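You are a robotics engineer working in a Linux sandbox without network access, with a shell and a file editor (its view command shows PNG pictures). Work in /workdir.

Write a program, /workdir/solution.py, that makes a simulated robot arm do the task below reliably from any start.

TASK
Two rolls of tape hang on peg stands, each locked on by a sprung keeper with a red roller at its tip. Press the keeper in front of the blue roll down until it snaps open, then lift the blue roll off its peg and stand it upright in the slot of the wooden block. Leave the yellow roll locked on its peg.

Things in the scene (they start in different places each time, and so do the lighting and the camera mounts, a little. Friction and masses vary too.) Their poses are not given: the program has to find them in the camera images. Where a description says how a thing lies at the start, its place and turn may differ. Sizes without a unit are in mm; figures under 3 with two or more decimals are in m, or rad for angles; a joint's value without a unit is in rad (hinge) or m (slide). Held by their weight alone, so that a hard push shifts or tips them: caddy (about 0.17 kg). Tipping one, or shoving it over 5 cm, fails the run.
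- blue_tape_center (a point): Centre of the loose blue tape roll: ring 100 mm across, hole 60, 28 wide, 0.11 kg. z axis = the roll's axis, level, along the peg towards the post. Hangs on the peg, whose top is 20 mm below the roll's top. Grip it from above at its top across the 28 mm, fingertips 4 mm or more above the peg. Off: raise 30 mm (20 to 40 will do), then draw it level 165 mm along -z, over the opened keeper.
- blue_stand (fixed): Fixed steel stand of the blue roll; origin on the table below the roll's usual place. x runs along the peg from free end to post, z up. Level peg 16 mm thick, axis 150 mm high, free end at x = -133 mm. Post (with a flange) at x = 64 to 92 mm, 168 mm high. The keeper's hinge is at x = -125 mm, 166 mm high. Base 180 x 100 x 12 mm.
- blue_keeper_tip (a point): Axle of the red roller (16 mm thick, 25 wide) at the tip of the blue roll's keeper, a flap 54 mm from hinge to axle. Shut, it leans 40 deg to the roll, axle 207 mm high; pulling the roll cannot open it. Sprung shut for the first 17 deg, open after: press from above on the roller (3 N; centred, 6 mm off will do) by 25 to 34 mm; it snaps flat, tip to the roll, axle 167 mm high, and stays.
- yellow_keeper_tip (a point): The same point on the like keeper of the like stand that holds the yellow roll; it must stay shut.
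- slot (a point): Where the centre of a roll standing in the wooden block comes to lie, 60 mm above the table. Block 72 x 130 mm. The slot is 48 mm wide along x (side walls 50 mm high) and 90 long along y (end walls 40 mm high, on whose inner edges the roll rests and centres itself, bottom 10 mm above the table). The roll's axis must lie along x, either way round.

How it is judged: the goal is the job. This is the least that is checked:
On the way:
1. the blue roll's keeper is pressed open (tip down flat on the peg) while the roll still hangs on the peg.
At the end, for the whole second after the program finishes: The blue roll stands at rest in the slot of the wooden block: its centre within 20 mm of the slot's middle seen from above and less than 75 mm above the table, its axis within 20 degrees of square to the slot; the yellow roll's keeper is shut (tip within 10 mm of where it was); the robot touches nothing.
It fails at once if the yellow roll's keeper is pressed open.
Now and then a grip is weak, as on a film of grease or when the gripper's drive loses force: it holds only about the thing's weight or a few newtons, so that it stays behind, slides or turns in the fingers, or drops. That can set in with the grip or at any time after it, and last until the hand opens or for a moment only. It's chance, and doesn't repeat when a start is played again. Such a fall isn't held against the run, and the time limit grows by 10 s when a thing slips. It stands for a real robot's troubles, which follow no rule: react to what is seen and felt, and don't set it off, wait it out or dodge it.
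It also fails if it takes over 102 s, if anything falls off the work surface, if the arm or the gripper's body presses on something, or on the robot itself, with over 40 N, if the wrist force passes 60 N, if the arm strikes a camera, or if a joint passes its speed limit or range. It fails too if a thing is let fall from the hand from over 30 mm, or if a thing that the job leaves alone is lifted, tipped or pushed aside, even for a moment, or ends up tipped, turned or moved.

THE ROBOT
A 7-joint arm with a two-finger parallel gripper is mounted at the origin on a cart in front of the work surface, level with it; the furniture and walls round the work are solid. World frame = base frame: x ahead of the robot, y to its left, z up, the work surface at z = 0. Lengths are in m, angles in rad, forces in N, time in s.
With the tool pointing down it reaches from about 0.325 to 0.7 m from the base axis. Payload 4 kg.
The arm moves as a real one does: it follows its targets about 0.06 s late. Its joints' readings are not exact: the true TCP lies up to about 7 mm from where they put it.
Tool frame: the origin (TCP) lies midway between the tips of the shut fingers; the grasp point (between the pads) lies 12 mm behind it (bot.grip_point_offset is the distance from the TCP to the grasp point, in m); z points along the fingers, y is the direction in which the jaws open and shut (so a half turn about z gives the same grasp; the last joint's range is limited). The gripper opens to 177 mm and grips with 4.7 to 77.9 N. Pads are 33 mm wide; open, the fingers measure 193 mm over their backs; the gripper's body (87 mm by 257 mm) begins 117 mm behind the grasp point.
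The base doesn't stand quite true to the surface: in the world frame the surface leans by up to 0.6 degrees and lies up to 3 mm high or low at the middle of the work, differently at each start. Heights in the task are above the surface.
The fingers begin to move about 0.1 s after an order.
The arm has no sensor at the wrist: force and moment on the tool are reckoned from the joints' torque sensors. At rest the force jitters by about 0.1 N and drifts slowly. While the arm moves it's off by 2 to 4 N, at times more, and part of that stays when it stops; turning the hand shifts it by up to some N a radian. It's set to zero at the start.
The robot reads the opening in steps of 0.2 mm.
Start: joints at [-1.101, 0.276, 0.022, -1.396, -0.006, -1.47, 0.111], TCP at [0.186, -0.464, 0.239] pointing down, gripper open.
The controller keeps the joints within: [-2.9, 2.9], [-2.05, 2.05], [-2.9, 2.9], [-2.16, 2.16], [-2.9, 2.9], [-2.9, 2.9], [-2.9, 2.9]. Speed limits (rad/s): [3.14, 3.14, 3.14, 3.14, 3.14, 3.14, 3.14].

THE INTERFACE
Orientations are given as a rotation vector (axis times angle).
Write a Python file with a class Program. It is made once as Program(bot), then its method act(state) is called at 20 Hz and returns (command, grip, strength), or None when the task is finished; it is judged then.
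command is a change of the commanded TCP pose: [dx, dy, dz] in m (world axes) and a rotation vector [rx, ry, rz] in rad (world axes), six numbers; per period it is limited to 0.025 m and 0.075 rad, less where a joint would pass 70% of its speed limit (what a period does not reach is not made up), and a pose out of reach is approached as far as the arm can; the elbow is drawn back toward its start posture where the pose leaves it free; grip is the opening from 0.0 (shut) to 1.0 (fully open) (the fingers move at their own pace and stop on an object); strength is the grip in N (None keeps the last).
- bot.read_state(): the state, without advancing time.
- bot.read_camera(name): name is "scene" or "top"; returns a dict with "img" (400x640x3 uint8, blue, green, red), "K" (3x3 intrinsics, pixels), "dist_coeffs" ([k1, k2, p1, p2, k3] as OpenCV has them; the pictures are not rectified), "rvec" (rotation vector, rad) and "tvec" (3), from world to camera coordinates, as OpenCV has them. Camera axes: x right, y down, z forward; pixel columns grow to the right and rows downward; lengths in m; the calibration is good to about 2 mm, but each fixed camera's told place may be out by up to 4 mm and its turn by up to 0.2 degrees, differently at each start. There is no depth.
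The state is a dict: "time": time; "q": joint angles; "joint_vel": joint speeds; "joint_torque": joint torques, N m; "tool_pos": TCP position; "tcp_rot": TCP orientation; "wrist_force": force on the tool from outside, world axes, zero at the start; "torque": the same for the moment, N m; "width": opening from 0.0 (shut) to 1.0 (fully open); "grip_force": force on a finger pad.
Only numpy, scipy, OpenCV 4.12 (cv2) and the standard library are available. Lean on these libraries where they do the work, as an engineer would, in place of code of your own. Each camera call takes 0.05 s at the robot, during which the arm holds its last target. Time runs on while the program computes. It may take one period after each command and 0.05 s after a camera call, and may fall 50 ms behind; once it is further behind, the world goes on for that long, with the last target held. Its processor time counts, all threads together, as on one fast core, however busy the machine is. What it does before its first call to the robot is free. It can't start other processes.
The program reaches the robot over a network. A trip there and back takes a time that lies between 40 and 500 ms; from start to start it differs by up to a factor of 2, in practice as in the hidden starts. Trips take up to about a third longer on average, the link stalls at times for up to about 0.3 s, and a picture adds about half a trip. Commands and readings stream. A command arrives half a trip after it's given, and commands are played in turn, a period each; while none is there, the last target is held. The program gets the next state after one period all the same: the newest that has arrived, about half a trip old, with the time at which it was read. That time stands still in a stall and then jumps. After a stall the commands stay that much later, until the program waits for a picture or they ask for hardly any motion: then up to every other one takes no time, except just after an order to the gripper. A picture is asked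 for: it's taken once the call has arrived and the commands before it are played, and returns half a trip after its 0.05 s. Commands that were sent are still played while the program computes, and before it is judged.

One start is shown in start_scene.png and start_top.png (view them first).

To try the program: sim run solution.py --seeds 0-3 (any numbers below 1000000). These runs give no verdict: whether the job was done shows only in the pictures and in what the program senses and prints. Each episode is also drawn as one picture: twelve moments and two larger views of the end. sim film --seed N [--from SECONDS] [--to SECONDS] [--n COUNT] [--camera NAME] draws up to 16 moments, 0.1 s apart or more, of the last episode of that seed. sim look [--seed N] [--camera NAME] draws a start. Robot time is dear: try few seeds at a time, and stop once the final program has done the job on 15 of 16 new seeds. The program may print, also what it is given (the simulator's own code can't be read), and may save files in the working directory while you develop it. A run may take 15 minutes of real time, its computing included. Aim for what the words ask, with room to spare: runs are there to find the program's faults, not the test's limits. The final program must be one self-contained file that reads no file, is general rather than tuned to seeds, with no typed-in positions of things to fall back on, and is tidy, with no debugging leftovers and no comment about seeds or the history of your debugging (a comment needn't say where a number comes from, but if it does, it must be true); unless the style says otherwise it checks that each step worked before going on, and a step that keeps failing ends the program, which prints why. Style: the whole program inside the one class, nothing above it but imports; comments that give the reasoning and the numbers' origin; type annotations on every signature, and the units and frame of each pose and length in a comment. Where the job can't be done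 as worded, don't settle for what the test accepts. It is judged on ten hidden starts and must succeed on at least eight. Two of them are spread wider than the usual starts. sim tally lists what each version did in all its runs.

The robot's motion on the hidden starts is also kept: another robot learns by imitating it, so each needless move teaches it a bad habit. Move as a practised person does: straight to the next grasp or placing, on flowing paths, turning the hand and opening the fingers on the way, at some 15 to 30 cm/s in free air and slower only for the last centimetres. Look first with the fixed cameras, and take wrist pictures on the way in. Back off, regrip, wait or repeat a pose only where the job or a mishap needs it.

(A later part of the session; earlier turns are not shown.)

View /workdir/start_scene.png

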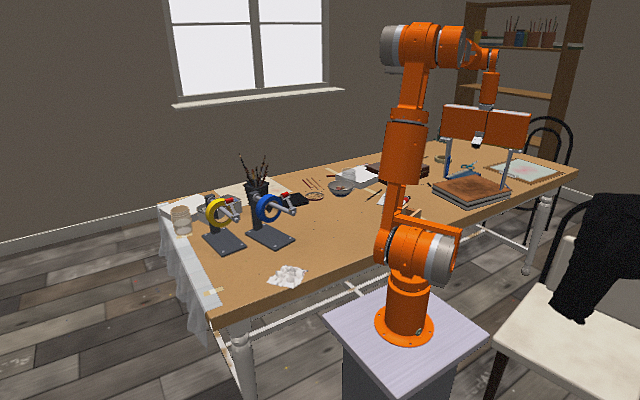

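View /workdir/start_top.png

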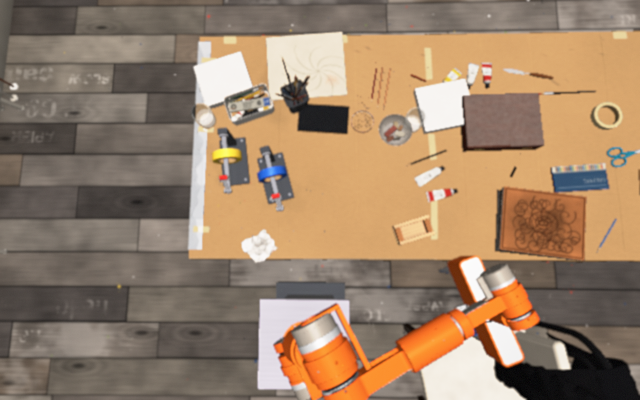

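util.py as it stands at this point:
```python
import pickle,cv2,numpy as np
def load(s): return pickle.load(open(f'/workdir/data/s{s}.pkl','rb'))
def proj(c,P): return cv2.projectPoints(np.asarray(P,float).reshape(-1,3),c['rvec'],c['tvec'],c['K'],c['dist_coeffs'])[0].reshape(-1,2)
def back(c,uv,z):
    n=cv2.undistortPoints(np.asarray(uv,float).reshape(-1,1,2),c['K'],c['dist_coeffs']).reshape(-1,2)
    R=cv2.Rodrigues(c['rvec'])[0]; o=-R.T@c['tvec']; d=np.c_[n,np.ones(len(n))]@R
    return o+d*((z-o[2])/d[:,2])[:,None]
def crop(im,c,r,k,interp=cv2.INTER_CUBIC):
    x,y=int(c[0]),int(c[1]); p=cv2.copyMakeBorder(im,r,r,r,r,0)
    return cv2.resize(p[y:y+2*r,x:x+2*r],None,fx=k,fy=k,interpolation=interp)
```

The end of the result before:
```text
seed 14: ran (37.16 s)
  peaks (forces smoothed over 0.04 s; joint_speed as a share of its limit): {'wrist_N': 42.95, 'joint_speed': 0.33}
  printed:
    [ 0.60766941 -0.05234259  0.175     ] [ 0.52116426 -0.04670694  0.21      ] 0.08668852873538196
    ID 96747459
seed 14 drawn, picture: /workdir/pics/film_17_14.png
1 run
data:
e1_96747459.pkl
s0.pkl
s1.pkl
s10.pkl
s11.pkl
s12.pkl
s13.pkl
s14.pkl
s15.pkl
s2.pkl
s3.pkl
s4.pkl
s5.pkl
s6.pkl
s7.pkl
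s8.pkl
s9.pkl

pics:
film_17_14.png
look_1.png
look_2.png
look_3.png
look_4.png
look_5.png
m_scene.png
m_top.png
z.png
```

View /workdir/pics/film_17_14.png

```bash
cd /workdir; cat > z2.py <<'E'
from util import *
import sys
from scipy.spatial.transform import Rotation as Rot
log,pics=pickle.load(open(sys.argv[1],'rb'))
t=[];u=[]
for a in pics[1:]:
    p=a['state']['tool_pos']; print(a['tag'],p,(p-a['cmd'])*1000)
    c=a['scene']; uv=proj(c,p)[0]; im=crop(c['img'],uv,45,5); q=((uv-uv.astype(int)+45+0.5)*5).astype(int); cv2.circle(im,tuple(q),2,(0,255,0),-1); t.append(im)
    c=a['top']; uv=proj(c,p)[0]; im=crop(c['img'],uv,75,3); q=((uv-uv.astype(int)+75+0.5)*3).astype(int); cv2.circle(im,tuple(q),2,(0,255,0),-1); u.append(im)
cv2.imwrite('pics/z.png',np.vstack([np.hstack(t[:4]),np.hstack(u[:4]),np.hstack(t[4:8]),np.hstack(u[4:8])]))
np.set_printoptions(precision=2,suppress=True,linewidth=200)
for i,(tag,s,p,r) in enumerate(log):
    if tag in('press','close','lower','open') or i%5==0: print(i,tag,'%.2f'%s['time'],s['tool_pos']*1000,(s['tool_pos']-p)*1000,s['wrist_force'],s['torque'],'%.1f %.1f'%(s['width']*177,s['grip_force']))
E
python3 z2.py data/e1_96747459.pkl > log.txt; head -150 log.txt
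```

```bash
cd /workdir; tail -n +151 log.txt
```

View /workdir/pics/z.png

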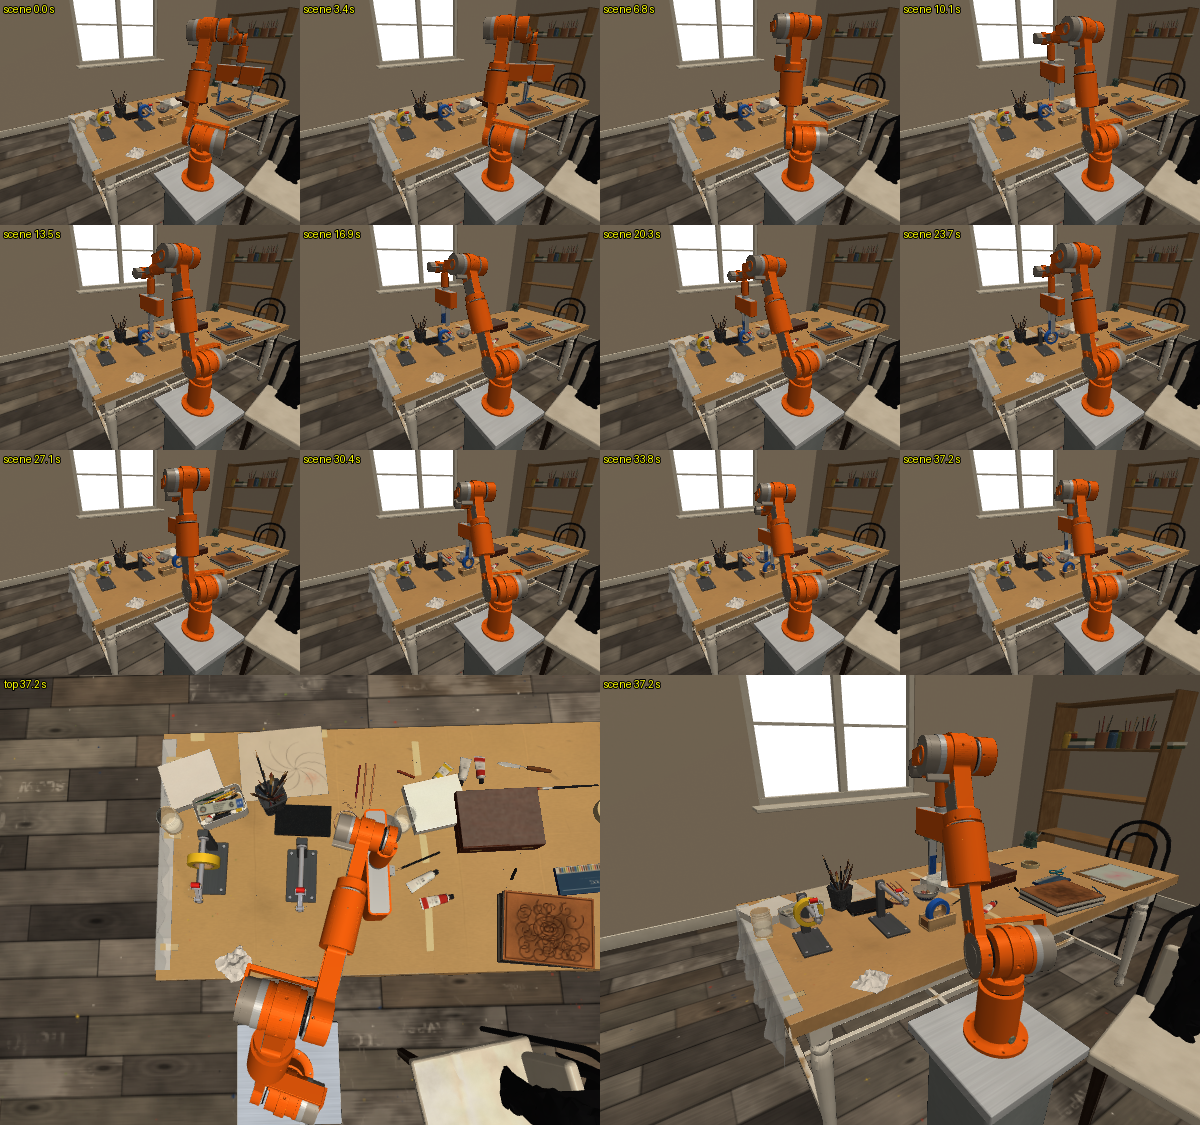

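```text
mid [ 0.39755816 -0.25181464  0.28166693] [-2.44183815 -1.81464346  1.66693046]
hover [ 0.52154241 -0.04858445  0.24141542] [-2.61550739 -1.68247208  1.41542166]
pressed [ 0.52191281 -0.04867732  0.18665252] [-2.24510638 -1.77534802  1.65252352]
overroll [ 0.60525204 -0.05426582  0.22167972] [-2.41737172 -1.92322793  1.67972376]
grip [ 0.60501469 -0.05413769  0.16850613] [-2.6547163  -1.79509244  1.50613297]
off [ 0.44046221 -0.04343079  0.19873762] [-2.55623788 -1.81490297  1.73761813]
overslot [ 0.55582142 -0.23085498  0.17191349] [-2.17857911 -1.85498449  1.91349366]
end [ 0.55555683 -0.23086295  0.19176378] [-2.44317058 -1.86295435  1.76378038]
0  0.00 [ 188.24 -462.41  236.84] [0. 0. 0.] [0. 0. 0.] [-0. -0. -0.] 177.0 0.0
5  0.01 [ 188.24 -462.41  236.85] [-0.08 -0.08 -0.01] [0.09 0.01 0.01] [-0.    0.   -0.01] 177.0 0.0
10  1.88 [ 188.24 -462.4   236.86] [-2.76 -2.76 -0.54] [ 0.69 -0.   -0.67] [-0.05  0.08 -0.04] 177.0 0.0
15  2.11 [ 188.23 -462.41  236.87] [-8.91 -8.93 -1.79] [ 0.71  0.15 -0.59] [-0.04  0.09 -0.04] 177.0 0.0
20  2.38 [ 187.89 -462.59  238.06] [-18.42 -18.3   -2.46] [-1.15  2.08 -2.49] [-0.25  0.16  0.23] 152.2 0.0
25  2.61 [ 190.25 -459.98  239.94] [-27.79 -27.47  -2.98] [-1.18 -0.32  0.15] [ 0.02 -0.04  0.05] 105.9 0.0
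30  2.88 [ 199.6  -450.65  241.49] [-32.29 -32.03  -4.24] [-0.76  2.36 -1.67] [-0.23  0.09  0.21] 51.0 0.0
35  3.12 [ 209.99 -440.28  243.63] [-37.42 -37.23  -5.27] [-0.32 -0.5  -0.95] [-0.03  0.03  0.  ] 4.6 0.0
40  3.33 [ 220.63 -429.63  245.85] [-43.52 -43.36  -6.47] [-1.2  -0.28 -0.46] [-0.06 -0.02  0.09] 0.4 0.0
45  3.62 [ 237.22 -412.98  249.26] [-44.44 -44.27  -6.62] [ 0.31  1.18 -1.75] [-0.21  0.06 -0.02] 0.4 0.0
50  3.89 [ 255.1  -395.05  252.96] [-44.37 -44.21  -6.55] [-3.04 -0.14  0.87] [ 0.12 -0.14  0.31] 0.4 0.0
55  4.13 [ 271.8  -378.63  256.19] [-45.35 -45.53  -6.93] [ 1.24  1.56 -1.71] [-0.22  0.01 -0.17] 0.4 0.0
60  4.34 [ 286.17 -364.05  259.17] [-48.08 -48.1   -7.43] [ 1.73 -0.92 -1.58] [-0.06  0.02 -0.12] 0.4 0.0
65  4.64 [ 307.07 -342.97  263.31] [-43.24 -43.12  -6.57] [-0.11  2.01 -1.11] [-0.16 -0.1  -0.1 ] 0.4 0.0
70  4.88 [ 320.84 -326.97  265.5 ] [-44.05 -41.75  -7.34] [ 0.95  0.33 -1.41] [-0.08 -0.07 -0.09] 0.4 0.0
75  5.12 [ 336.5  -310.15  267.85] [-41.02 -37.6   -7.56] [ 0.62  1.41 -1.69] [-0.13 -0.16 -0.13] 0.4 0.0
80  5.38 [ 352.93 -293.61  271.81] [-34.84 -31.33  -5.7 ] [-0.35 -0.19 -1.46] [-0.01 -0.16  0.02] 0.4 0.0
85  5.62 [ 365.75 -280.58  275.89] [-29.43 -25.74  -3.12] [-1.6   2.37 -3.56] [-0.13 -0.44 -0.21] 0.4 0.0
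90  5.88 [ 378.18 -268.07  278.63] [-21.12 -17.36  -1.22] [-0.98  1.14 -0.54] [-0.01 -0.09 -0.1 ] 0.4 0.0
95  6.12 [ 387.23 -258.95  280.41] [-12.77  -8.95   0.41] [-0.38  0.44 -0.88] [ 0.01 -0.09 -0.04] 0.4 0.0
100  7.98 [ 397.56 -251.81  281.67] [-5.09 -6.15  1.88] [-1.28  0.31 -1.74] [ 0.06 -0.23 -0.05] 0.4 0.0
105  8.24 [ 397.57 -251.81  281.67] [-29.93 -46.8    3.88] [-1.21  0.44 -1.73] [ 0.05 -0.21 -0.06] 0.4 0.0
110  8.50 [ 397.55 -251.82  281.65] [ -68.58 -109.99    6.98] [-1.12  0.6  -0.83] [ 0.   -0.15 -0.09] 0.4 0.0
115  8.74 [ 408.44 -231.59  281.52] [ -94.78 -150.44    9.84] [ 0.31  0.28 -2.14] [-0.04 -0.19 -0.1 ] 0.4 0.0
120  9.01 [ 445.66 -169.55  277.44] [ -77.82 -121.53    7.39] [0.72 1.57 0.82] [-0.04  0.13 -0.11] 0.4 0.0
125  9.26 [ 477.23 -119.71  275.11] [-46.92 -72.8   27.33] [-1.38  1.38 -1.86] [ 0.02 -0.21 -0.15] 0.4 0.0
130  9.48 [508.99 -68.11 272.5 ] [-15.17 -21.21  32.5 ] [-0.67  1.57 -0.9 ] [ 0.08 -0.16 -0.1 ] 0.4 0.0
133 press 9.67 [521.53 -46.97 271.41] [-2.63 -0.06 32.94] [-0.    2.42 -0.9 ] [ 0.12 -0.2  -0.13] 0.4 0.0
134 press 11.35 [521.55 -48.58 241.41] [-2.6  -1.67  4.47] [ 0.53  2.61 -1.7 ] [-0.05 -0.16 -0.25] 0.4 0.0
135 press 11.38 [521.55 -48.55 241.41] [-2.61 -1.65  5.99] [ 0.59  2.54 -1.69] [-0.03 -0.15 -0.24] 0.4 0.0
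136 press 11.43 [521.53 -48.58 241.4 ] [-2.63 -1.68  7.51] [ 0.67  2.54 -1.65] [-0.04 -0.13 -0.24] 0.4 0.0
137 press 11.47 [521.55 -48.57 241.41] [-2.61 -1.67  9.05] [ 0.7   2.62 -1.68] [-0.03 -0.13 -0.24] 0.4 0.0
138 press 11.52 [521.54 -48.58 241.4 ] [-2.62 -1.68 10.57] [ 0.49  2.38 -1.34] [-0.05 -0.1  -0.23] 0.4 0.0
139 press 11.57 [521.55 -48.59 241.42] [-2.6  -1.68 12.11] [ 0.61  1.95 -1.11] [-0.03 -0.08 -0.18] 0.4 0.0
140 press 11.62 [521.54 -48.59 241.41] [-2.62 -1.69 13.63] [ 0.82  2.05 -1.16] [-0.04 -0.07 -0.19] 0.4 0.0
141 press 11.67 [521.53 -48.48 241.39] [-2.63 -1.58 15.14] [ 0.7   1.82 -1.45] [-0.02 -0.11 -0.18] 0.4 0.0
142 press 11.73 [521.52 -48.46 241.39] [-2.64 -1.56 16.67] [ 0.81  1.9  -1.55] [-0.03 -0.11 -0.18] 0.4 0.0
143 press 11.78 [521.52 -48.44 241.36] [-2.63 -1.53 18.16] [ 0.74  1.71 -1.73] [-0.01 -0.13 -0.16] 0.4 0.0
144 press 11.80 [521.53 -48.45 241.37] [-2.62 -1.55 19.71] [ 0.72  1.82 -1.63] [ 0.   -0.13 -0.16] 0.4 0.0
145 press 11.85 [521.94 -48.49 241.28] [-2.21 -1.58 21.14] [ 1.13  2.13 -2.67] [ 0.01 -0.19 -0.17] 0.4 0.0
146 press 11.93 [523.15 -48.55 240.76] [-1.01 -1.64 22.15] [-0.49  1.96 -1.68] [-0.01 -0.24 -0.19] 0.4 0.0
147 press 11.97 [523.62 -48.61 239.63] [-0.54 -1.71 22.55] [ 0.05  1.6  -1.38] [-0.01 -0.19 -0.17] 0.4 0.0
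148 press 12.05 [523.14 -48.58 236.92] [-1.02 -1.68 21.37] [ 0.4   1.76 -1.04] [-0.02 -0.07 -0.15] 0.4 0.0
149 press 12.09 [522.88 -48.62 235.43] [-1.28 -1.72 21.4 ] [ 0.18  1.77 -0.61] [-0.03 -0.04 -0.17] 0.4 0.0
150 press 12.14 [522.63 -48.61 233.66] [-1.52 -1.71 21.16] [0.2  2.25 0.48] [-0.07  0.09 -0.21] 0.4 0.0
151 press 12.20 [522.4  -48.63 231.69] [-1.76 -1.73 20.71] [-0.84  1.1  -1.47] [ 0.02 -0.17 -0.13] 0.4 0.0
152 press 12.25 [522.26 -48.66 230.04] [-1.9  -1.75 20.59] [-0.05  1.8  -1.  ] [-0.03 -0.07 -0.17] 0.4 0.0
153 press 12.30 [522.13 -48.63 228.41] [-2.03 -1.73 20.5 ] [0.33 0.07 0.04] [ 0.03  0.01 -0.  ] 0.4 0.0
154 press 12.35 [521.95 -48.64 226.91] [-2.21 -1.74 20.52] [ 0.16  1.07 -0.25] [-0.02  0.05 -0.1 ] 0.4 0.0
155 press 12.40 [521.93 -48.63 226.17] [-2.23 -1.73 21.31] [0.3  0.08 0.97] [ 0.02  0.09 -0.  ] 0.4 0.0
156 press 12.45 [522.04 -48.69 225.09] [-2.12 -1.79 21.76] [0.71 1.32 0.68] [-0.04  0.07 -0.12] 0.4 0.0
157 press 12.50 [521.91 -48.7  223.46] [-2.25 -1.79 21.66] [ 1.11  2.36 -1.43] [-0.05 -0.08 -0.22] 0.4 0.0
158 press 12.55 [521.87 -48.68 221.87] [-2.29 -1.78 21.6 ] [ 1.81  1.72 -1.89] [-0.01 -0.08 -0.13] 0.4 0.0
159 press 12.60 [521.82 -48.7  220.29] [-2.34 -1.8  21.54] [ 0.8   0.39 -0.71] [ 0.03 -0.04 -0.02] 0.4 0.0
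160 press 12.64 [521.8  -48.68 219.  ] [-2.35 -1.77 21.78] [0.51 1.67 0.4 ] [-0.04  0.06 -0.15] 0.4 0.0
161 press 12.69 [521.78 -48.69 217.46] [-2.38 -1.79 21.76] [0.05 1.35 0.93] [-0.05  0.08 -0.14] 0.4 0.0
162 press 12.74 [521.77 -48.69 215.92] [-2.39 -1.79 21.76] [-0.24  2.73  0.22] [-0.09  0.02 -0.27] 0.4 0.0
163 press 12.79 [521.82 -48.72 214.55] [-2.33 -1.82 21.91] [-1.97  3.54  4.84] [-0.08  0.07 -0.36] 0.4 2.0
164 press 12.85 [522.21 -48.73 213.43] [-1.95 -1.83 22.32] [-1.08  2.03  5.6 ] [-0.    0.06 -0.19] 0.4 2.0
165 press 12.90 [522.27 -48.74 211.79] [-1.88 -1.84 22.2 ] [-0.64  3.22  3.72] [-0.12  0.   -0.32] 0.4 1.7
166 press 12.95 [521.71 -48.75 210.03] [-2.45 -1.85 21.97] [-1.52  1.92  2.64] [-0.03  0.05 -0.21] 0.4 1.0
167 press 13.00 [519.65 -48.71 208.01] [-4.5  -1.81 21.48] [-2.35  0.52 -0.44] [ 0.1   0.2  -0.03] 0.4 0.8
168 press 13.05 [519.88 -48.71 206.23] [-4.28 -1.8  21.23] [-0.49  2.2  -0.11] [-0.01  0.16 -0.2 ] 0.4 0.7
169 press 13.10 [520.26 -48.75 204.65] [-3.89 -1.85 19.65] [-0.4   1.76 -0.21] [-0.01  0.13 -0.14] 0.4 0.6
170 press 13.13 [520.49 -48.79 203.62] [-3.67 -1.89 18.62] [-0.99  1.68  0.23] [-0.04  0.15 -0.17] 0.4 0.5
171 press 13.18 [520.76 -48.8  202.09] [-3.4  -1.9  17.09] [-0.44  2.51  0.06] [-0.08  0.12 -0.24] 0.4 0.4
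172 press 13.23 [521.01 -48.8  200.6 ] [-3.15 -1.9  15.6 ] [-0.64  2.38 -0.14] [-0.09  0.08 -0.24] 0.4 0.3
173 press 13.29 [521.31 -48.77 198.89] [-2.85 -1.86 13.89] [-0.74  1.09  0.82] [-0.07  0.11 -0.12] 0.4 0.1
175 up 15.04 [521.87 -48.67 186.67] [-2.29 -1.77 -7.4 ] [ 0.46  0.29 -0.73] [ 0.03 -0.05 -0.03] 0.4 0.0
180 up 15.28 [521.8  -48.7  186.69] [ -5.95  -1.56 -33.31] [ 0.85 -0.24 -0.54] [ 0.05 -0.01  0.04] 0.4 0.0
185 up 15.53 [521.63 -48.66 186.92] [-72.99   2.84 -33.08] [ 0.69  0.25 -1.22] [ 0.04 -0.02 -0.  ] 0.4 0.0
190 up 15.76 [522.86 -49.02 213.32] [-84.81   3.32  -6.68] [ 0.05  1.61 -0.04] [ 0.   -0.12 -0.12] 0.4 0.0
195 down 17.67 [605.26 -54.15 221.68] [-2.41 -1.81  4.62] [ 0.66  0.8  -0.37] [ 0.01 -0.   -0.06] 60.0 0.0
200 down 17.86 [605.26 -54.1  221.68] [-2.41 -1.76 18.89] [ 0.25  0.84 -0.53] [ 0.01 -0.03 -0.08] 60.0 0.0
205 down 18.16 [605.22 -54.26 221.66] [-2.45 -1.92 37.45] [ 0.52  0.65 -0.59] [ 0.02 -0.06 -0.06] 60.0 0.0
210 down 18.42 [605.75 -54.82 214.43] [-1.92 -2.48 44.5 ] [1.16 0.4  0.68] [ 0.02  0.09 -0.01] 60.0 0.0
214 close 18.62 [605.44 -54.4  201.04] [-2.23 -2.06 34.04] [ 1.42  1.84 -0.37] [-0.04  0.05 -0.14] 60.0 0.0
215 close 18.66 [605.39 -54.36 197.83] [-2.28 -2.02 30.83] [-0.7  -0.26  1.15] [0.03 0.08 0.02] 60.0 0.0
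216 close 18.66 [605.39 -54.36 197.83] [-2.28 -2.02 30.83] [-0.7  -0.26  1.15] [0.03 0.08 0.02] 60.0 0.0
217 close 18.71 [605.32 -54.3  193.93] [-2.35 -1.96 26.93] [0.53 0.92 0.89] [-0.03  0.13 -0.09] 60.0 0.0
218 close 18.82 [605.25 -54.21 185.82] [-2.42 -1.87 18.82] [-0.98  1.42 -0.61] [-0.02 -0.08 -0.15] 60.0 0.0
219 close 18.87 [605.22 -54.22 182.32] [-2.45 -1.87 15.32] [1.31 1.25 0.24] [-0.03  0.13 -0.09] 60.0 0.0
220 close 18.88 [605.22 -54.2  181.76] [-2.45 -1.85 14.76] [1.65 0.6  1.32] [-0.02  0.23 -0.02] 60.0 0.0
221 close 18.93 [605.2  -54.19 178.57] [-2.47 -1.85 11.57] [0.33 0.51 0.31] [-0.01  0.08 -0.05] 60.0 0.0
222 close 18.99 [605.19 -54.15 174.81] [-2.48 -1.81  7.81] [ 0.11  1.27 -1.18] [-0.   -0.1  -0.13] 60.0 0.0
223 close 19.04 [605.19 -54.15 172.5 ] [-2.48 -1.81  5.5 ] [ 0.42  0.62 -1.55] [ 0.02 -0.1  -0.07] 60.0 0.0
224 close 19.11 [605.15 -54.14 170.16] [-2.52 -1.8   3.16] [ 1.43  0.06 -1.47] [ 0.06 -0.03  0.03] 60.0 0.0
225 close 19.16 [605.15 -54.13 169.09] [-2.52 -1.78  2.09] [ 1.15  0.92 -0.34] [-0.02  0.06 -0.07] 60.0 0.0
226 close 19.22 [605.19 -54.14 168.6 ] [-2.48 -1.79  1.6 ] [ 0.8   0.88 -0.56] [ 0.01  0.02 -0.07] 60.0 0.0
227 close 19.27 [605.23 -54.15 168.62] [-2.44 -1.81  1.62] [ 1.18  1.5  -0.04] [-0.03  0.04 -0.12] 60.0 0.0
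228 close 19.30 [605.19 -54.16 168.63] [-2.48 -1.82  1.63] [ 1.21  1.29 -0.12] [-0.02  0.04 -0.11] 57.6 0.0
229 close 19.35 [605.27 -54.22 168.64] [-2.4  -1.88  1.64] [1.5  1.17 0.44] [-0.19 -0.11 -0.17] 50.5 0.3
230 close 19.40 [605.34 -54.25 168.68] [-2.33 -1.91  1.68] [1.39 2.03 0.07] [-0.07  0.01 -0.19] 41.5 0.1
231 close 19.45 [605.3  -54.13 168.52] [-2.37 -1.79  1.52] [1.42 1.6  0.47] [-0.08 -0.06 -0.15] 31.9 0.3
232 close 19.50 [605.01 -54.13 168.52] [-2.66 -1.79  1.52] [1.5  2.18 0.52] [-0.05  0.11 -0.17] 27.7 25.0
233 close 19.55 [605.   -54.12 168.5 ] [-2.67 -1.78  1.5 ] [1.64 1.92 1.1 ] [-0.03  0.08 -0.15] 27.7 25.0
234 close 19.61 [604.99 -54.12 168.5 ] [-2.68 -1.78  1.5 ] [1.2  2.2  1.09] [-0.03  0.01 -0.19] 27.7 25.0
235 close 19.66 [605.   -54.13 168.49] [-2.67 -1.79  1.49] [1.06 2.17 1.79] [-0.02  0.03 -0.18] 27.7 25.0
236 close 19.71 [604.99 -54.11 168.46] [-2.68 -1.77  1.46] [1.25 2.24 2.12] [-0.02  0.03 -0.18] 27.7 25.0
237 close 19.76 [604.98 -54.12 168.46] [-2.69 -1.78  1.46] [1.1  1.94 2.44] [ 0.01  0.03 -0.16] 27.7 25.0
238 close 19.82 [604.99 -54.13 168.46] [-2.68 -1.79  1.46] [1.11 1.97 2.75] [ 0.01 -0.01 -0.16] 27.7 25.0
239 close 19.87 [604.98 -54.14 168.45] [-2.69 -1.8   1.45] [1.35 1.87 2.81] [ 0.03 -0.12 -0.15] 27.7 25.0
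240 close 19.92 [604.97 -54.12 168.43] [-2.7  -1.77  1.43] [1.52 1.93 3.51] [ 0.02 -0.15 -0.16] 27.7 25.0
241 close 19.97 [604.98 -54.13 168.46] [-2.69 -1.79  1.46] [0.83 1.76 3.21] [ 0.03 -0.05 -0.14] 27.7 25.0
242 close 20.01 [605.   -54.13 168.44] [-2.67 -1.79  1.44] [0.55 1.8  3.42] [ 0.04  0.05 -0.15] 27.7 25.0
243 close 20.02 [604.98 -54.14 168.42] [-2.69 -1.79  1.42] [0.46 1.96 3.22] [ 0.02  0.03 -0.16] 27.7 25.0
245 lift 21.78 [605.01 -54.13 168.52] [-2.66 -1.79 -1.6 ] [0.41 2.09 1.18] [-0.04  0.08 -0.18] 27.7 25.0
250 lift 22.02 [605.02 -54.13 168.51] [ -2.65  -1.79 -22.01] [0.44 2.1  0.91] [-0.04  0.08 -0.18] 27.7 25.0
255 draw 22.25 [605.02 -54.14 168.52] [ -0.91  -1.91 -28.48] [0.34 1.92 0.67] [-0.04  0.07 -0.18] 27.7 25.0
260 draw 22.52 [605.29 -54.62 177.06] [ 16.7   -3.52 -19.94] [-0.4   2.06 -3.6 ] [-0.04 -0.11 -0.22] 27.7 25.0
265 draw 22.78 [605.87 -53.02 197.79] [47.68 -3.9   0.79] [ 1.11  2.55 -0.7 ] [-0.07  0.04 -0.22] 27.7 25.0
270 draw 23.03 [597.6  -53.51 199.52] [75.99 -6.77  2.52] [ 1.29 -0.17 -0.69] [0.03 0.09 0.05] 27.7 25.0
275 draw 23.28 [573.51 -52.76 199.47] [87.8  -8.37  2.47] [ 1.64  0.22 -2.37] [ 0.03 -0.14 -0.02] 27.7 25.0
280 draw 23.53 [539.54 -50.97 200.17] [82.18 -8.42  3.17] [ 2.67  0.58 -1.68] [-0.12 -0.05 -0.06] 27.7 25.0
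285 draw 23.77 [504.67 -48.19 200.14] [61.21 -6.55  3.14] [-1.22  0.1  -2.02] [ 0.03 -0.09 -0.04] 27.7 25.0
290 draw 24.02 [470.93 -46.   200.35] [27.91 -4.38  3.35] [ 1.13 -0.16 -2.84] [ 0.06 -0.03  0.05] 27.7 25.0
295 carry 25.90 [440.44 -43.27 198.57] [-0.93 21.99  1.19] [-0.14  1.08 -2.73] [ 0.02 -0.13 -0.11] 27.7 25.0
300 carry 26.09 [440.44 -43.3  198.55] [ 3.93 92.    0.05] [ 0.07  0.88 -2.67] [ 0.   -0.1  -0.08] 27.7 25.0
305 carry 26.38 [440.42 -44.48 198.07] [  8.77 160.87  -1.55] [ 1.38  4.95 -3.  ] [ 0.55 -0.1  -0.04] 27.7 25.0
310 carry 26.62 [439.09 -94.18 198.63] [  6.93 134.82  -0.86] [-0.91  2.49 -1.34] [ 0.03 -0.07 -0.17] 27.7 25.0
315 carry 26.89 [ 433.09 -179.1   199.87] [-53.54  49.9   13.15] [-0.23  0.71 -1.48] [-0.04 -0.03 -0.11] 27.7 25.0
320 carry 27.14 [ 428.53 -229.38  200.52] [-121.31   -0.38   28.61] [-0.49  0.13 -2.61] [-0.29 -0.19 -0.23] 27.7 25.0
325 carry 27.40 [ 451.61 -230.85  196.11] [-106.39   -1.85   26.11] [ 0.01  0.13 -2.38] [-0.08  0.1  -0.07] 27.7 25.0
328 lower 27.49 [ 477.31 -228.59  190.05] [-80.69   0.41  20.9 ] [-0.47  2.54 -2.16] [-0.05 -0.06 -0.22] 27.7 25.0
329 lower 29.23 [ 555.82 -230.83  171.91] [-2.18 -1.83  5.07] [ 1.58  0.2  -2.51] [ 0.04 -0.02  0.01] 27.7 25.0
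330 lower 29.27 [ 555.87 -230.82  171.93] [-2.13 -1.82  8.42] [ 1.48  0.13 -2.4 ] [ 0.02 -0.03  0.01] 27.7 25.0
331 lower 29.29 [ 555.89 -230.8   171.94] [-2.11 -1.8  12.36] [ 2.1   0.13 -2.68] [ 0.04 -0.02  0.04] 27.7 25.0
332 lower 29.29 [ 555.89 -230.8   171.94] [-2.11 -1.8  16.51] [ 2.1   0.13 -2.68] [ 0.04 -0.02  0.04] 27.7 25.0
333 lower 29.34 [ 555.9  -230.74  171.93] [-2.1  -1.74 20.45] [ 2.23  0.18 -2.5 ] [ 0.05 -0.01  0.04] 27.7 25.0
334 lower 29.44 [ 555.89 -230.73  171.91] [-2.11 -1.73 23.76] [ 1.89  0.08 -2.38] [ 0.05 -0.01  0.04] 27.7 25.0
335 lower 29.49 [ 555.9  -230.75  171.93] [-2.1  -1.75 26.07] [ 1.78  0.22 -2.24] [0.04 0.   0.03] 27.7 25.0
336 lower 29.57 [ 555.9  -230.76  171.93] [-2.1  -1.76 26.93] [ 1.97  0.21 -2.02] [0.03 0.02 0.03] 27.7 25.0
337 lower 29.60 [ 555.91 -230.74  171.92] [-2.09 -1.74 27.92] [ 1.87  0.14 -2.1 ] [0.02 0.02 0.04] 27.7 25.0
338 lower 29.65 [ 555.92 -230.73  171.92] [-2.08 -1.73 28.92] [ 1.83  0.2  -2.23] [0.03 0.01 0.04] 27.7 25.0
339 lower 29.70 [ 555.9  -230.74  171.91] [-2.1  -1.74 29.91] [ 1.94  0.31 -1.95] [ 0.02 -0.01  0.01] 27.7 25.0
340 lower 29.77 [ 555.21 -230.29  171.07] [-2.79 -1.29 30.07] [ 1.02  0.77 -1.5 ] [ 0.02  0.01 -0.03] 27.7 25.0
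341 lower 29.81 [ 554.89 -229.89  169.63] [-3.11 -0.89 29.63] [ 0.59  1.68 -2.17] [ 0.02 -0.02 -0.1 ] 27.7 25.0
342 lower 29.86 [ 555.17 -229.81  167.5 ] [-2.83 -0.81 28.5 ] [-0.57  1.25 -1.98] [ 0.01 -0.14 -0.13] 27.7 25.0
343 lower 29.91 [ 555.59 -229.83  164.68] [-2.41 -0.83 26.68] [ 1.   -2.04 -0.83] [-0.02  0.06  0.17] 27.7 25.0
344 lower 29.98 [ 555.55 -229.73  161.83] [-2.45 -0.73 24.83] [-0.84  1.58  0.07] [-0.01 -0.01 -0.15] 27.7 25.0
345 lower 30.02 [ 555.78 -229.9   158.75] [-2.22 -0.9  22.75] [-0.1  -0.06 -1.31] [ 0.02 -0.02  0.  ] 27.7 25.0
346 lower 30.02 [ 555.79 -229.9   158.01] [-2.21 -0.9  23.01] [ 0.53  0.04 -1.72] [ 0.03 -0.02  0.01] 27.7 25.0
```

```text
347 lower 30.07 [ 555.91 -229.83  153.7 ] [-2.09 -0.83 19.7 ] [ 0.76  1.86 -3.08] [-0.03 -0.07 -0.15] 27.7 25.0
348 lower 30.12 [ 555.9  -229.75  150.27] [-2.1  -0.75 17.27] [-0.73  1.06 -3.41] [ 0.02 -0.18 -0.11] 27.7 25.0
349 lower 30.23 [ 555.78 -230.19  147.06] [-2.22 -1.19 15.06] [-0.29  0.26 -2.61] [ 0.04 -0.13 -0.05] 27.7 25.0
350 lower 30.27 [ 555.86 -230.43  146.01] [-2.14 -1.43 15.01] [-0.47  1.11 -2.76] [ 0.   -0.16 -0.12] 27.7 25.0
351 lower 30.32 [ 555.81 -230.54  144.83] [-2.19 -1.54 14.83] [ 0.03  2.75 -1.35] [-0.11  0.01 -0.27] 27.7 25.0
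352 lower 30.35 [ 555.77 -230.57  144.25] [-2.23 -1.57 15.25] [-0.81  2.98 -2.27] [-0.08 -0.11 -0.3 ] 27.7 25.0
353 lower 30.40 [ 555.73 -230.65  143.12] [-2.27 -1.65 15.12] [-0.96  1.87 -2.03] [-0.05 -0.11 -0.22] 27.7 25.0
354 lower 30.46 [ 555.68 -230.72  141.8 ] [-2.32 -1.72 14.8 ] [-0.68  1.73 -2.07] [-0.04 -0.09 -0.19] 27.7 25.0
355 lower 30.51 [ 555.65 -230.74  140.71] [-2.35 -1.74 14.71] [ 0.76  1.72 -1.21] [-0.06  0.05 -0.15] 27.7 25.0
356 lower 30.54 [ 555.62 -230.77  139.98] [-2.38 -1.77 14.98] [ 0.82  0.93 -1.7 ] [-0.02 -0.01 -0.08] 27.7 25.0
357 lower 30.54 [ 555.62 -230.77  139.98] [-2.38 -1.77 15.98] [ 0.82  0.93 -1.7 ] [-0.02 -0.01 -0.08] 27.7 25.0
358 lower 30.59 [ 555.61 -230.86  139.77] [-2.39 -1.86 16.77] [1.29 1.66 4.86] [ 0.13  0.06 -0.08] 27.7 25.0
359 lower 30.73 [ 555.91 -230.82  139.5 ] [-2.09 -1.82 17.5 ] [ 0.83  1.45 17.29] [ 0.27  0.68 -0.05] 27.7 25.0
360 lower 30.77 [ 556.18 -230.75  139.33] [-1.82 -1.75 18.33] [ 2.01  1.38 20.08] [ 0.32  0.75 -0.01] 27.7 25.0
361 lower 30.82 [ 556.72 -230.8   139.13] [-1.28 -1.8  19.13] [ 0.12  1.33 20.85] [ 0.39  0.64 -0.04] 27.7 25.0
362 lower 30.87 [ 557.46 -230.91  138.83] [-0.54 -1.91 19.83] [-0.06  2.3  24.92] [ 0.37  0.57 -0.13] 27.7 25.0
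363 lower 30.92 [ 558.15 -231.06  138.55] [ 0.15 -2.06 20.55] [ 1.12  1.96 28.79] [ 0.46  0.54 -0.04] 27.7 25.0
364 lower 30.98 [ 559.04 -231.26  138.16] [ 1.04 -2.26 21.16] [ 1.84  2.65 29.17] [ 0.39  0.32 -0.13] 27.7 25.0
365 lower 31.02 [ 559.85 -231.4   137.84] [ 1.85 -2.4  21.84] [ 1.58  2.4  31.29] [ 0.48  0.02 -0.11] 27.7 25.0
366 lower 31.06 [ 560.8  -231.58  137.5 ] [ 2.8  -2.58 22.5 ] [ 0.99  2.72 30.82] [ 0.48 -0.   -0.14] 27.9 25.0
367 lower 31.10 [ 562.21 -231.73  136.93] [ 4.21 -2.73 22.93] [ 2.08  1.52 28.44] [ 0.44 -0.24 -0.07] 27.9 25.0
368 lower 31.15 [ 562.66 -231.81  136.75] [ 4.66 -2.81 23.75] [ 0.52  0.41 27.86] [ 0.53 -0.28  0.03] 27.9 25.0
369 lower 31.20 [ 563.38 -231.94  136.46] [ 5.38 -2.94 24.46] [ 1.9   2.07 29.74] [ 0.55 -0.07 -0.05] 28.1 26.3
370 lower 31.25 [ 563.54 -232.15  136.37] [ 5.54 -3.15 25.37] [ 2.59  2.34 32.92] [ 0.64 -0.07 -0.04] 28.1 26.5
371 lower 31.32 [ 565.09 -232.56  135.66] [ 7.09 -3.56 25.66] [ 2.61  2.09 32.18] [ 0.69 -0.54 -0.07] 28.1 26.9
372 lower 31.38 [ 565.78 -232.85  135.3 ] [ 7.78 -3.85 26.3 ] [ 3.36  4.16 34.68] [ 0.54 -0.62 -0.27] 28.3 27.0
373 lower 31.43 [ 566.59 -233.05  134.9 ] [ 8.59 -4.05 26.9 ] [ 4.19  4.   38.1 ] [ 0.5  -0.62 -0.26] 28.3 27.3
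374 lower 31.48 [ 567.39 -233.23  134.49] [ 9.39 -4.23 27.49] [ 4.7   3.16 38.34] [ 0.54 -0.99 -0.19] 28.5 27.6
375 lower 31.48 [ 567.39 -233.23  134.49] [ 9.39 -4.23 28.49] [ 4.7   3.16 38.34] [ 0.54 -0.99 -0.19] 28.5 27.6
376 lower 31.50 [ 567.83 -233.29  134.25] [ 9.83 -4.29 29.25] [ 5.85  3.02 37.42] [ 0.54 -1.3  -0.17] 28.5 27.4
377 lower 31.55 [ 568.68 -233.42  133.8 ] [10.68 -4.42 29.8 ] [ 5.29  4.68 40.35] [ 0.4  -1.33 -0.38] 28.6 27.6
378 lower 31.66 [ 570.47 -233.61  132.77] [12.47 -4.61 29.77] [ 7.96  3.32 42.1 ] [ 0.43 -1.8  -0.22] 28.8 28.2
379 lower 31.72 [ 571.41 -233.58  132.09] [13.41 -4.58 30.09] [ 7.83  2.87 43.11] [ 0.4  -2.   -0.19] 29.0 28.3
380 lower 31.77 [ 571.93 -233.59  131.39] [13.93 -4.59 30.39] [ 9.83  3.42 41.43] [ 0.35 -2.05 -0.25] 29.2 28.8
381 lower 31.81 [ 571.08 -233.62  130.23] [13.08 -4.62 30.23] [ 8.98  4.02 37.56] [ 0.42 -1.24 -0.23] 29.7 29.9
382 lower 31.86 [ 565.82 -233.58  126.85] [ 7.82 -4.58 26.85] [-0.14 -1.69  8.49] [-0.28  0.09 -0.08] 30.3 24.2
383 lower 31.92 [ 558.43 -230.94  116.02] [ 0.43 -1.94 16.02] [ 0.17  3.71 -7.9 ] [ 0.19 -0.36 -0.27] 30.1 23.6
384 lower 31.97 [ 554.83 -231.23  112.38] [-3.17 -2.23 12.38] [ 0.81  3.16 -2.83] [-0.11  0.04 -0.3 ] 30.1 23.6
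385 lower 32.00 [ 553.57 -231.19  110.99] [-4.43 -2.19 10.99] [-1.59  1.76 -3.13] [-0.01  0.04 -0.18] 29.9 23.7
386 lower 32.05 [ 554.19 -231.14  109.45] [-3.81 -2.14  9.45] [ 0.89  0.23 -1.45] [0.02 0.07 0.02] 29.9 23.7
387 lower 32.10 [ 555.18 -231.38  108.33] [-2.82 -2.38  8.33] [-0.96  1.48 -1.61] [-0.03 -0.06 -0.18] 29.9 23.7
388 lower 32.17 [ 555.98 -231.62  106.86] [-2.02 -2.62  6.86] [-2.53 -1.12 -1.08] [ 0.05 -0.1   0.03] 29.9 23.7
389 lower 32.23 [ 555.75 -231.5   105.87] [-2.25 -2.5   5.87] [ 0.14  0.61 -1.98] [ 0.02 -0.05 -0.06] 29.9 23.7
390 lower 32.27 [ 555.73 -231.27  104.94] [-2.27 -2.27  4.94] [ 0.94  2.33 -1.96] [ 0.1  -0.05 -0.16] 29.9 23.7
391 lower 32.33 [ 555.76 -230.91  104.03] [-2.24 -1.91  4.03] [ 0.03  1.48 -1.83] [ 0.17 -0.09 -0.09] 29.9 23.7
392 open 32.38 [ 555.76 -230.49  103.06] [-2.24 -1.49  3.06] [-0.38  1.84 -1.17] [ 0.11 -0.06 -0.14] 29.9 23.7
393 open 32.42 [ 555.82 -230.06  102.22] [-2.18 -1.06  2.22] [-0.27  1.75 -2.58] [ 0.16 -0.18 -0.12] 29.9 23.7
394 open 32.46 [ 555.9  -229.58  101.58] [-2.1  -0.58  1.58] [-0.48  2.3  -4.12] [ 0.11 -0.28 -0.2 ] 29.9 23.7
395 open 32.51 [ 556.09 -229.11  101.39] [-1.91 -0.11  1.39] [-0.87  2.8  -3.62] [-0.01 -0.25 -0.26] 29.9 23.7
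396 open 32.58 [ 556.48 -229.06  101.36] [-1.52 -0.06  1.36] [-1.14  2.54 -3.41] [ 0.   -0.27 -0.26] 29.9 23.7
397 open 32.62 [ 556.35 -229.38  101.39] [-1.65 -0.38  1.39] [-1.42  2.7  -3.01] [ 0.07 -0.23 -0.26] 29.9 23.7
398 open 32.66 [ 556.34 -229.51  101.37] [-1.66 -0.51  1.37] [-0.89  2.69 -2.52] [ 0.1  -0.23 -0.25] 29.9 23.7
399 open 32.71 [ 556.27 -229.67  101.35] [-1.73 -0.67  1.35] [-0.21  2.12 -2.68] [ 0.12 -0.18 -0.18] 29.9 23.7
400 open 32.73 [ 556.26 -229.76  101.35] [-1.74 -0.76  1.35] [-0.03  2.31 -2.98] [ 0.13 -0.21 -0.16] 29.9 23.7
401 open 32.77 [ 556.24 -229.85  101.34] [-1.76 -0.85  1.34] [ 0.1   2.23 -2.63] [ 0.11 -0.17 -0.18] 29.9 23.7
402 open 32.82 [ 556.19 -229.98  101.32] [-1.81 -0.98  1.32] [ 0.08  2.15 -3.58] [ 0.15 -0.25 -0.16] 29.9 23.7
403 open 32.92 [ 555.99 -230.03  101.11] [-2.01 -1.03  1.11] [ 0.22  1.72 -2.91] [ 0.14 -0.21 -0.12] 29.9 23.7
404 open 32.94 [ 555.98 -230.05  101.12] [-2.02 -1.05  1.12] [ 0.54  1.77 -3.04] [ 0.14 -0.21 -0.12] 29.9 23.7
405 open 32.99 [ 555.92 -230.21  101.1 ] [-2.08 -1.21  1.1 ] [ 1.1   1.86 -3.1 ] [ 0.17 -0.19 -0.1 ] 29.9 23.7
406 open 33.08 [ 555.78 -230.92  101.22] [-2.22 -1.92  1.22] [ 1.6   1.36 -2.13] [ 0.02 -0.15 -0.08] 38.0 0.0
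407 open 33.12 [ 555.2  -231.05  101.13] [-2.8  -2.05  1.13] [ 0.57  0.45 -3.35] [ 0.09 -0.2  -0.03] 46.8 0.1
408 open 33.17 [ 554.78 -231.19  101.23] [-3.22 -2.19  1.23] [ 0.53  0.89 -3.14] [ 0.08 -0.23 -0.07] 54.7 0.1
409 open 33.22 [ 554.56 -231.44  101.15] [-3.44 -2.44  1.15] [ 1.08  1.52 -2.93] [ 0.04 -0.22 -0.12] 64.1 0.0
410 open 33.25 [ 554.55 -231.65  101.18] [-3.45 -2.65  1.18] [ 0.68  2.22 -3.01] [ 0.01 -0.25 -0.19] 67.6 0.0
411 open 33.29 [ 554.5  -231.94  101.17] [-3.5  -2.94  1.17] [ 0.58  1.82 -2.83] [ 0.02 -0.24 -0.16] 69.4 0.0
412 open 33.34 [ 554.48 -232.19  101.06] [-3.52 -3.19 -2.03] [ 0.7   1.52 -3.4 ] [ 0.05 -0.29 -0.13] 70.3 0.0
413 open 33.38 [ 554.42 -232.38  101.  ] [ -3.58  -3.38 -10.36] [ 0.22  1.46 -3.27] [ 0.05 -0.31 -0.13] 70.5 0.0
414 open 33.42 [ 554.37 -232.44  100.97] [ -3.63  -3.44 -22.36] [ 0.11  0.72 -2.67] [ 0.05 -0.23 -0.07] 70.7 0.0
415 open 33.51 [ 554.57 -232.09  100.88] [ -3.43  -3.09 -36.65] [ 0.19  0.53 -2.85] [ 0.09 -0.26 -0.04] 70.9 0.0
416 open 33.56 [ 554.62 -231.96  100.86] [ -3.38  -2.96 -51.61] [-0.33  0.1  -2.98] [ 0.13 -0.3   0.  ] 70.9 0.0
417 open 33.60 [ 554.71 -231.96  100.83] [ -3.29  -2.96 -65.83] [-0.1  -0.24 -2.84] [ 0.12 -0.27  0.03] 70.9 0.0
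418 open 33.65 [ 554.9  -231.98  100.83] [ -3.1   -2.98 -77.81] [ 0.32  0.14 -2.68] [ 0.09 -0.25 -0.01] 70.9 0.0
419 open 33.72 [ 555.06 -231.85  100.79] [ -2.94  -2.85 -86.12] [ 0.09  1.03 -2.25] [ 0.04 -0.2  -0.1 ] 70.9 0.0
420 open 33.77 [ 555.08 -231.71  100.74] [ -2.92  -2.71 -89.26] [-0.08  0.98 -2.08] [ 0.04 -0.18 -0.09] 70.9 0.0
421 open 33.82 [ 555.16 -231.55  100.74] [ -2.84  -2.55 -89.26] [-1.07  0.37 -1.98] [ 0.05 -0.23 -0.07] 70.9 0.0
422 open 33.87 [ 555.24 -231.37  100.83] [ -2.76  -2.37 -89.17] [-1.17 -0.15 -1.97] [ 0.09 -0.22 -0.03] 70.9 0.0
423 open 33.91 [ 555.38 -231.22  101.06] [ -2.62  -2.22 -88.94] [-0.88 -0.03 -1.58] [ 0.05 -0.13 -0.03] 70.9 0.0
424 open 33.96 [ 554.38 -230.49  102.94] [ -3.62  -1.49 -87.06] [-2.31  0.43 -4.18] [ 0.04 -0.2  -0.12] 70.9 0.0
425 open 34.02 [ 552.46 -229.21  111.79] [ -5.54  -0.21 -78.21] [ 1.05  1.57 -2.55] [ 0.04  0.06 -0.07] 70.9 0.0
426 open 34.08 [ 552.69 -228.7   122.27] [ -5.31   0.3  -67.73] [-2.17  0.56 -2.99] [ 0.05 -0.19 -0.1 ] 70.9 0.0
```

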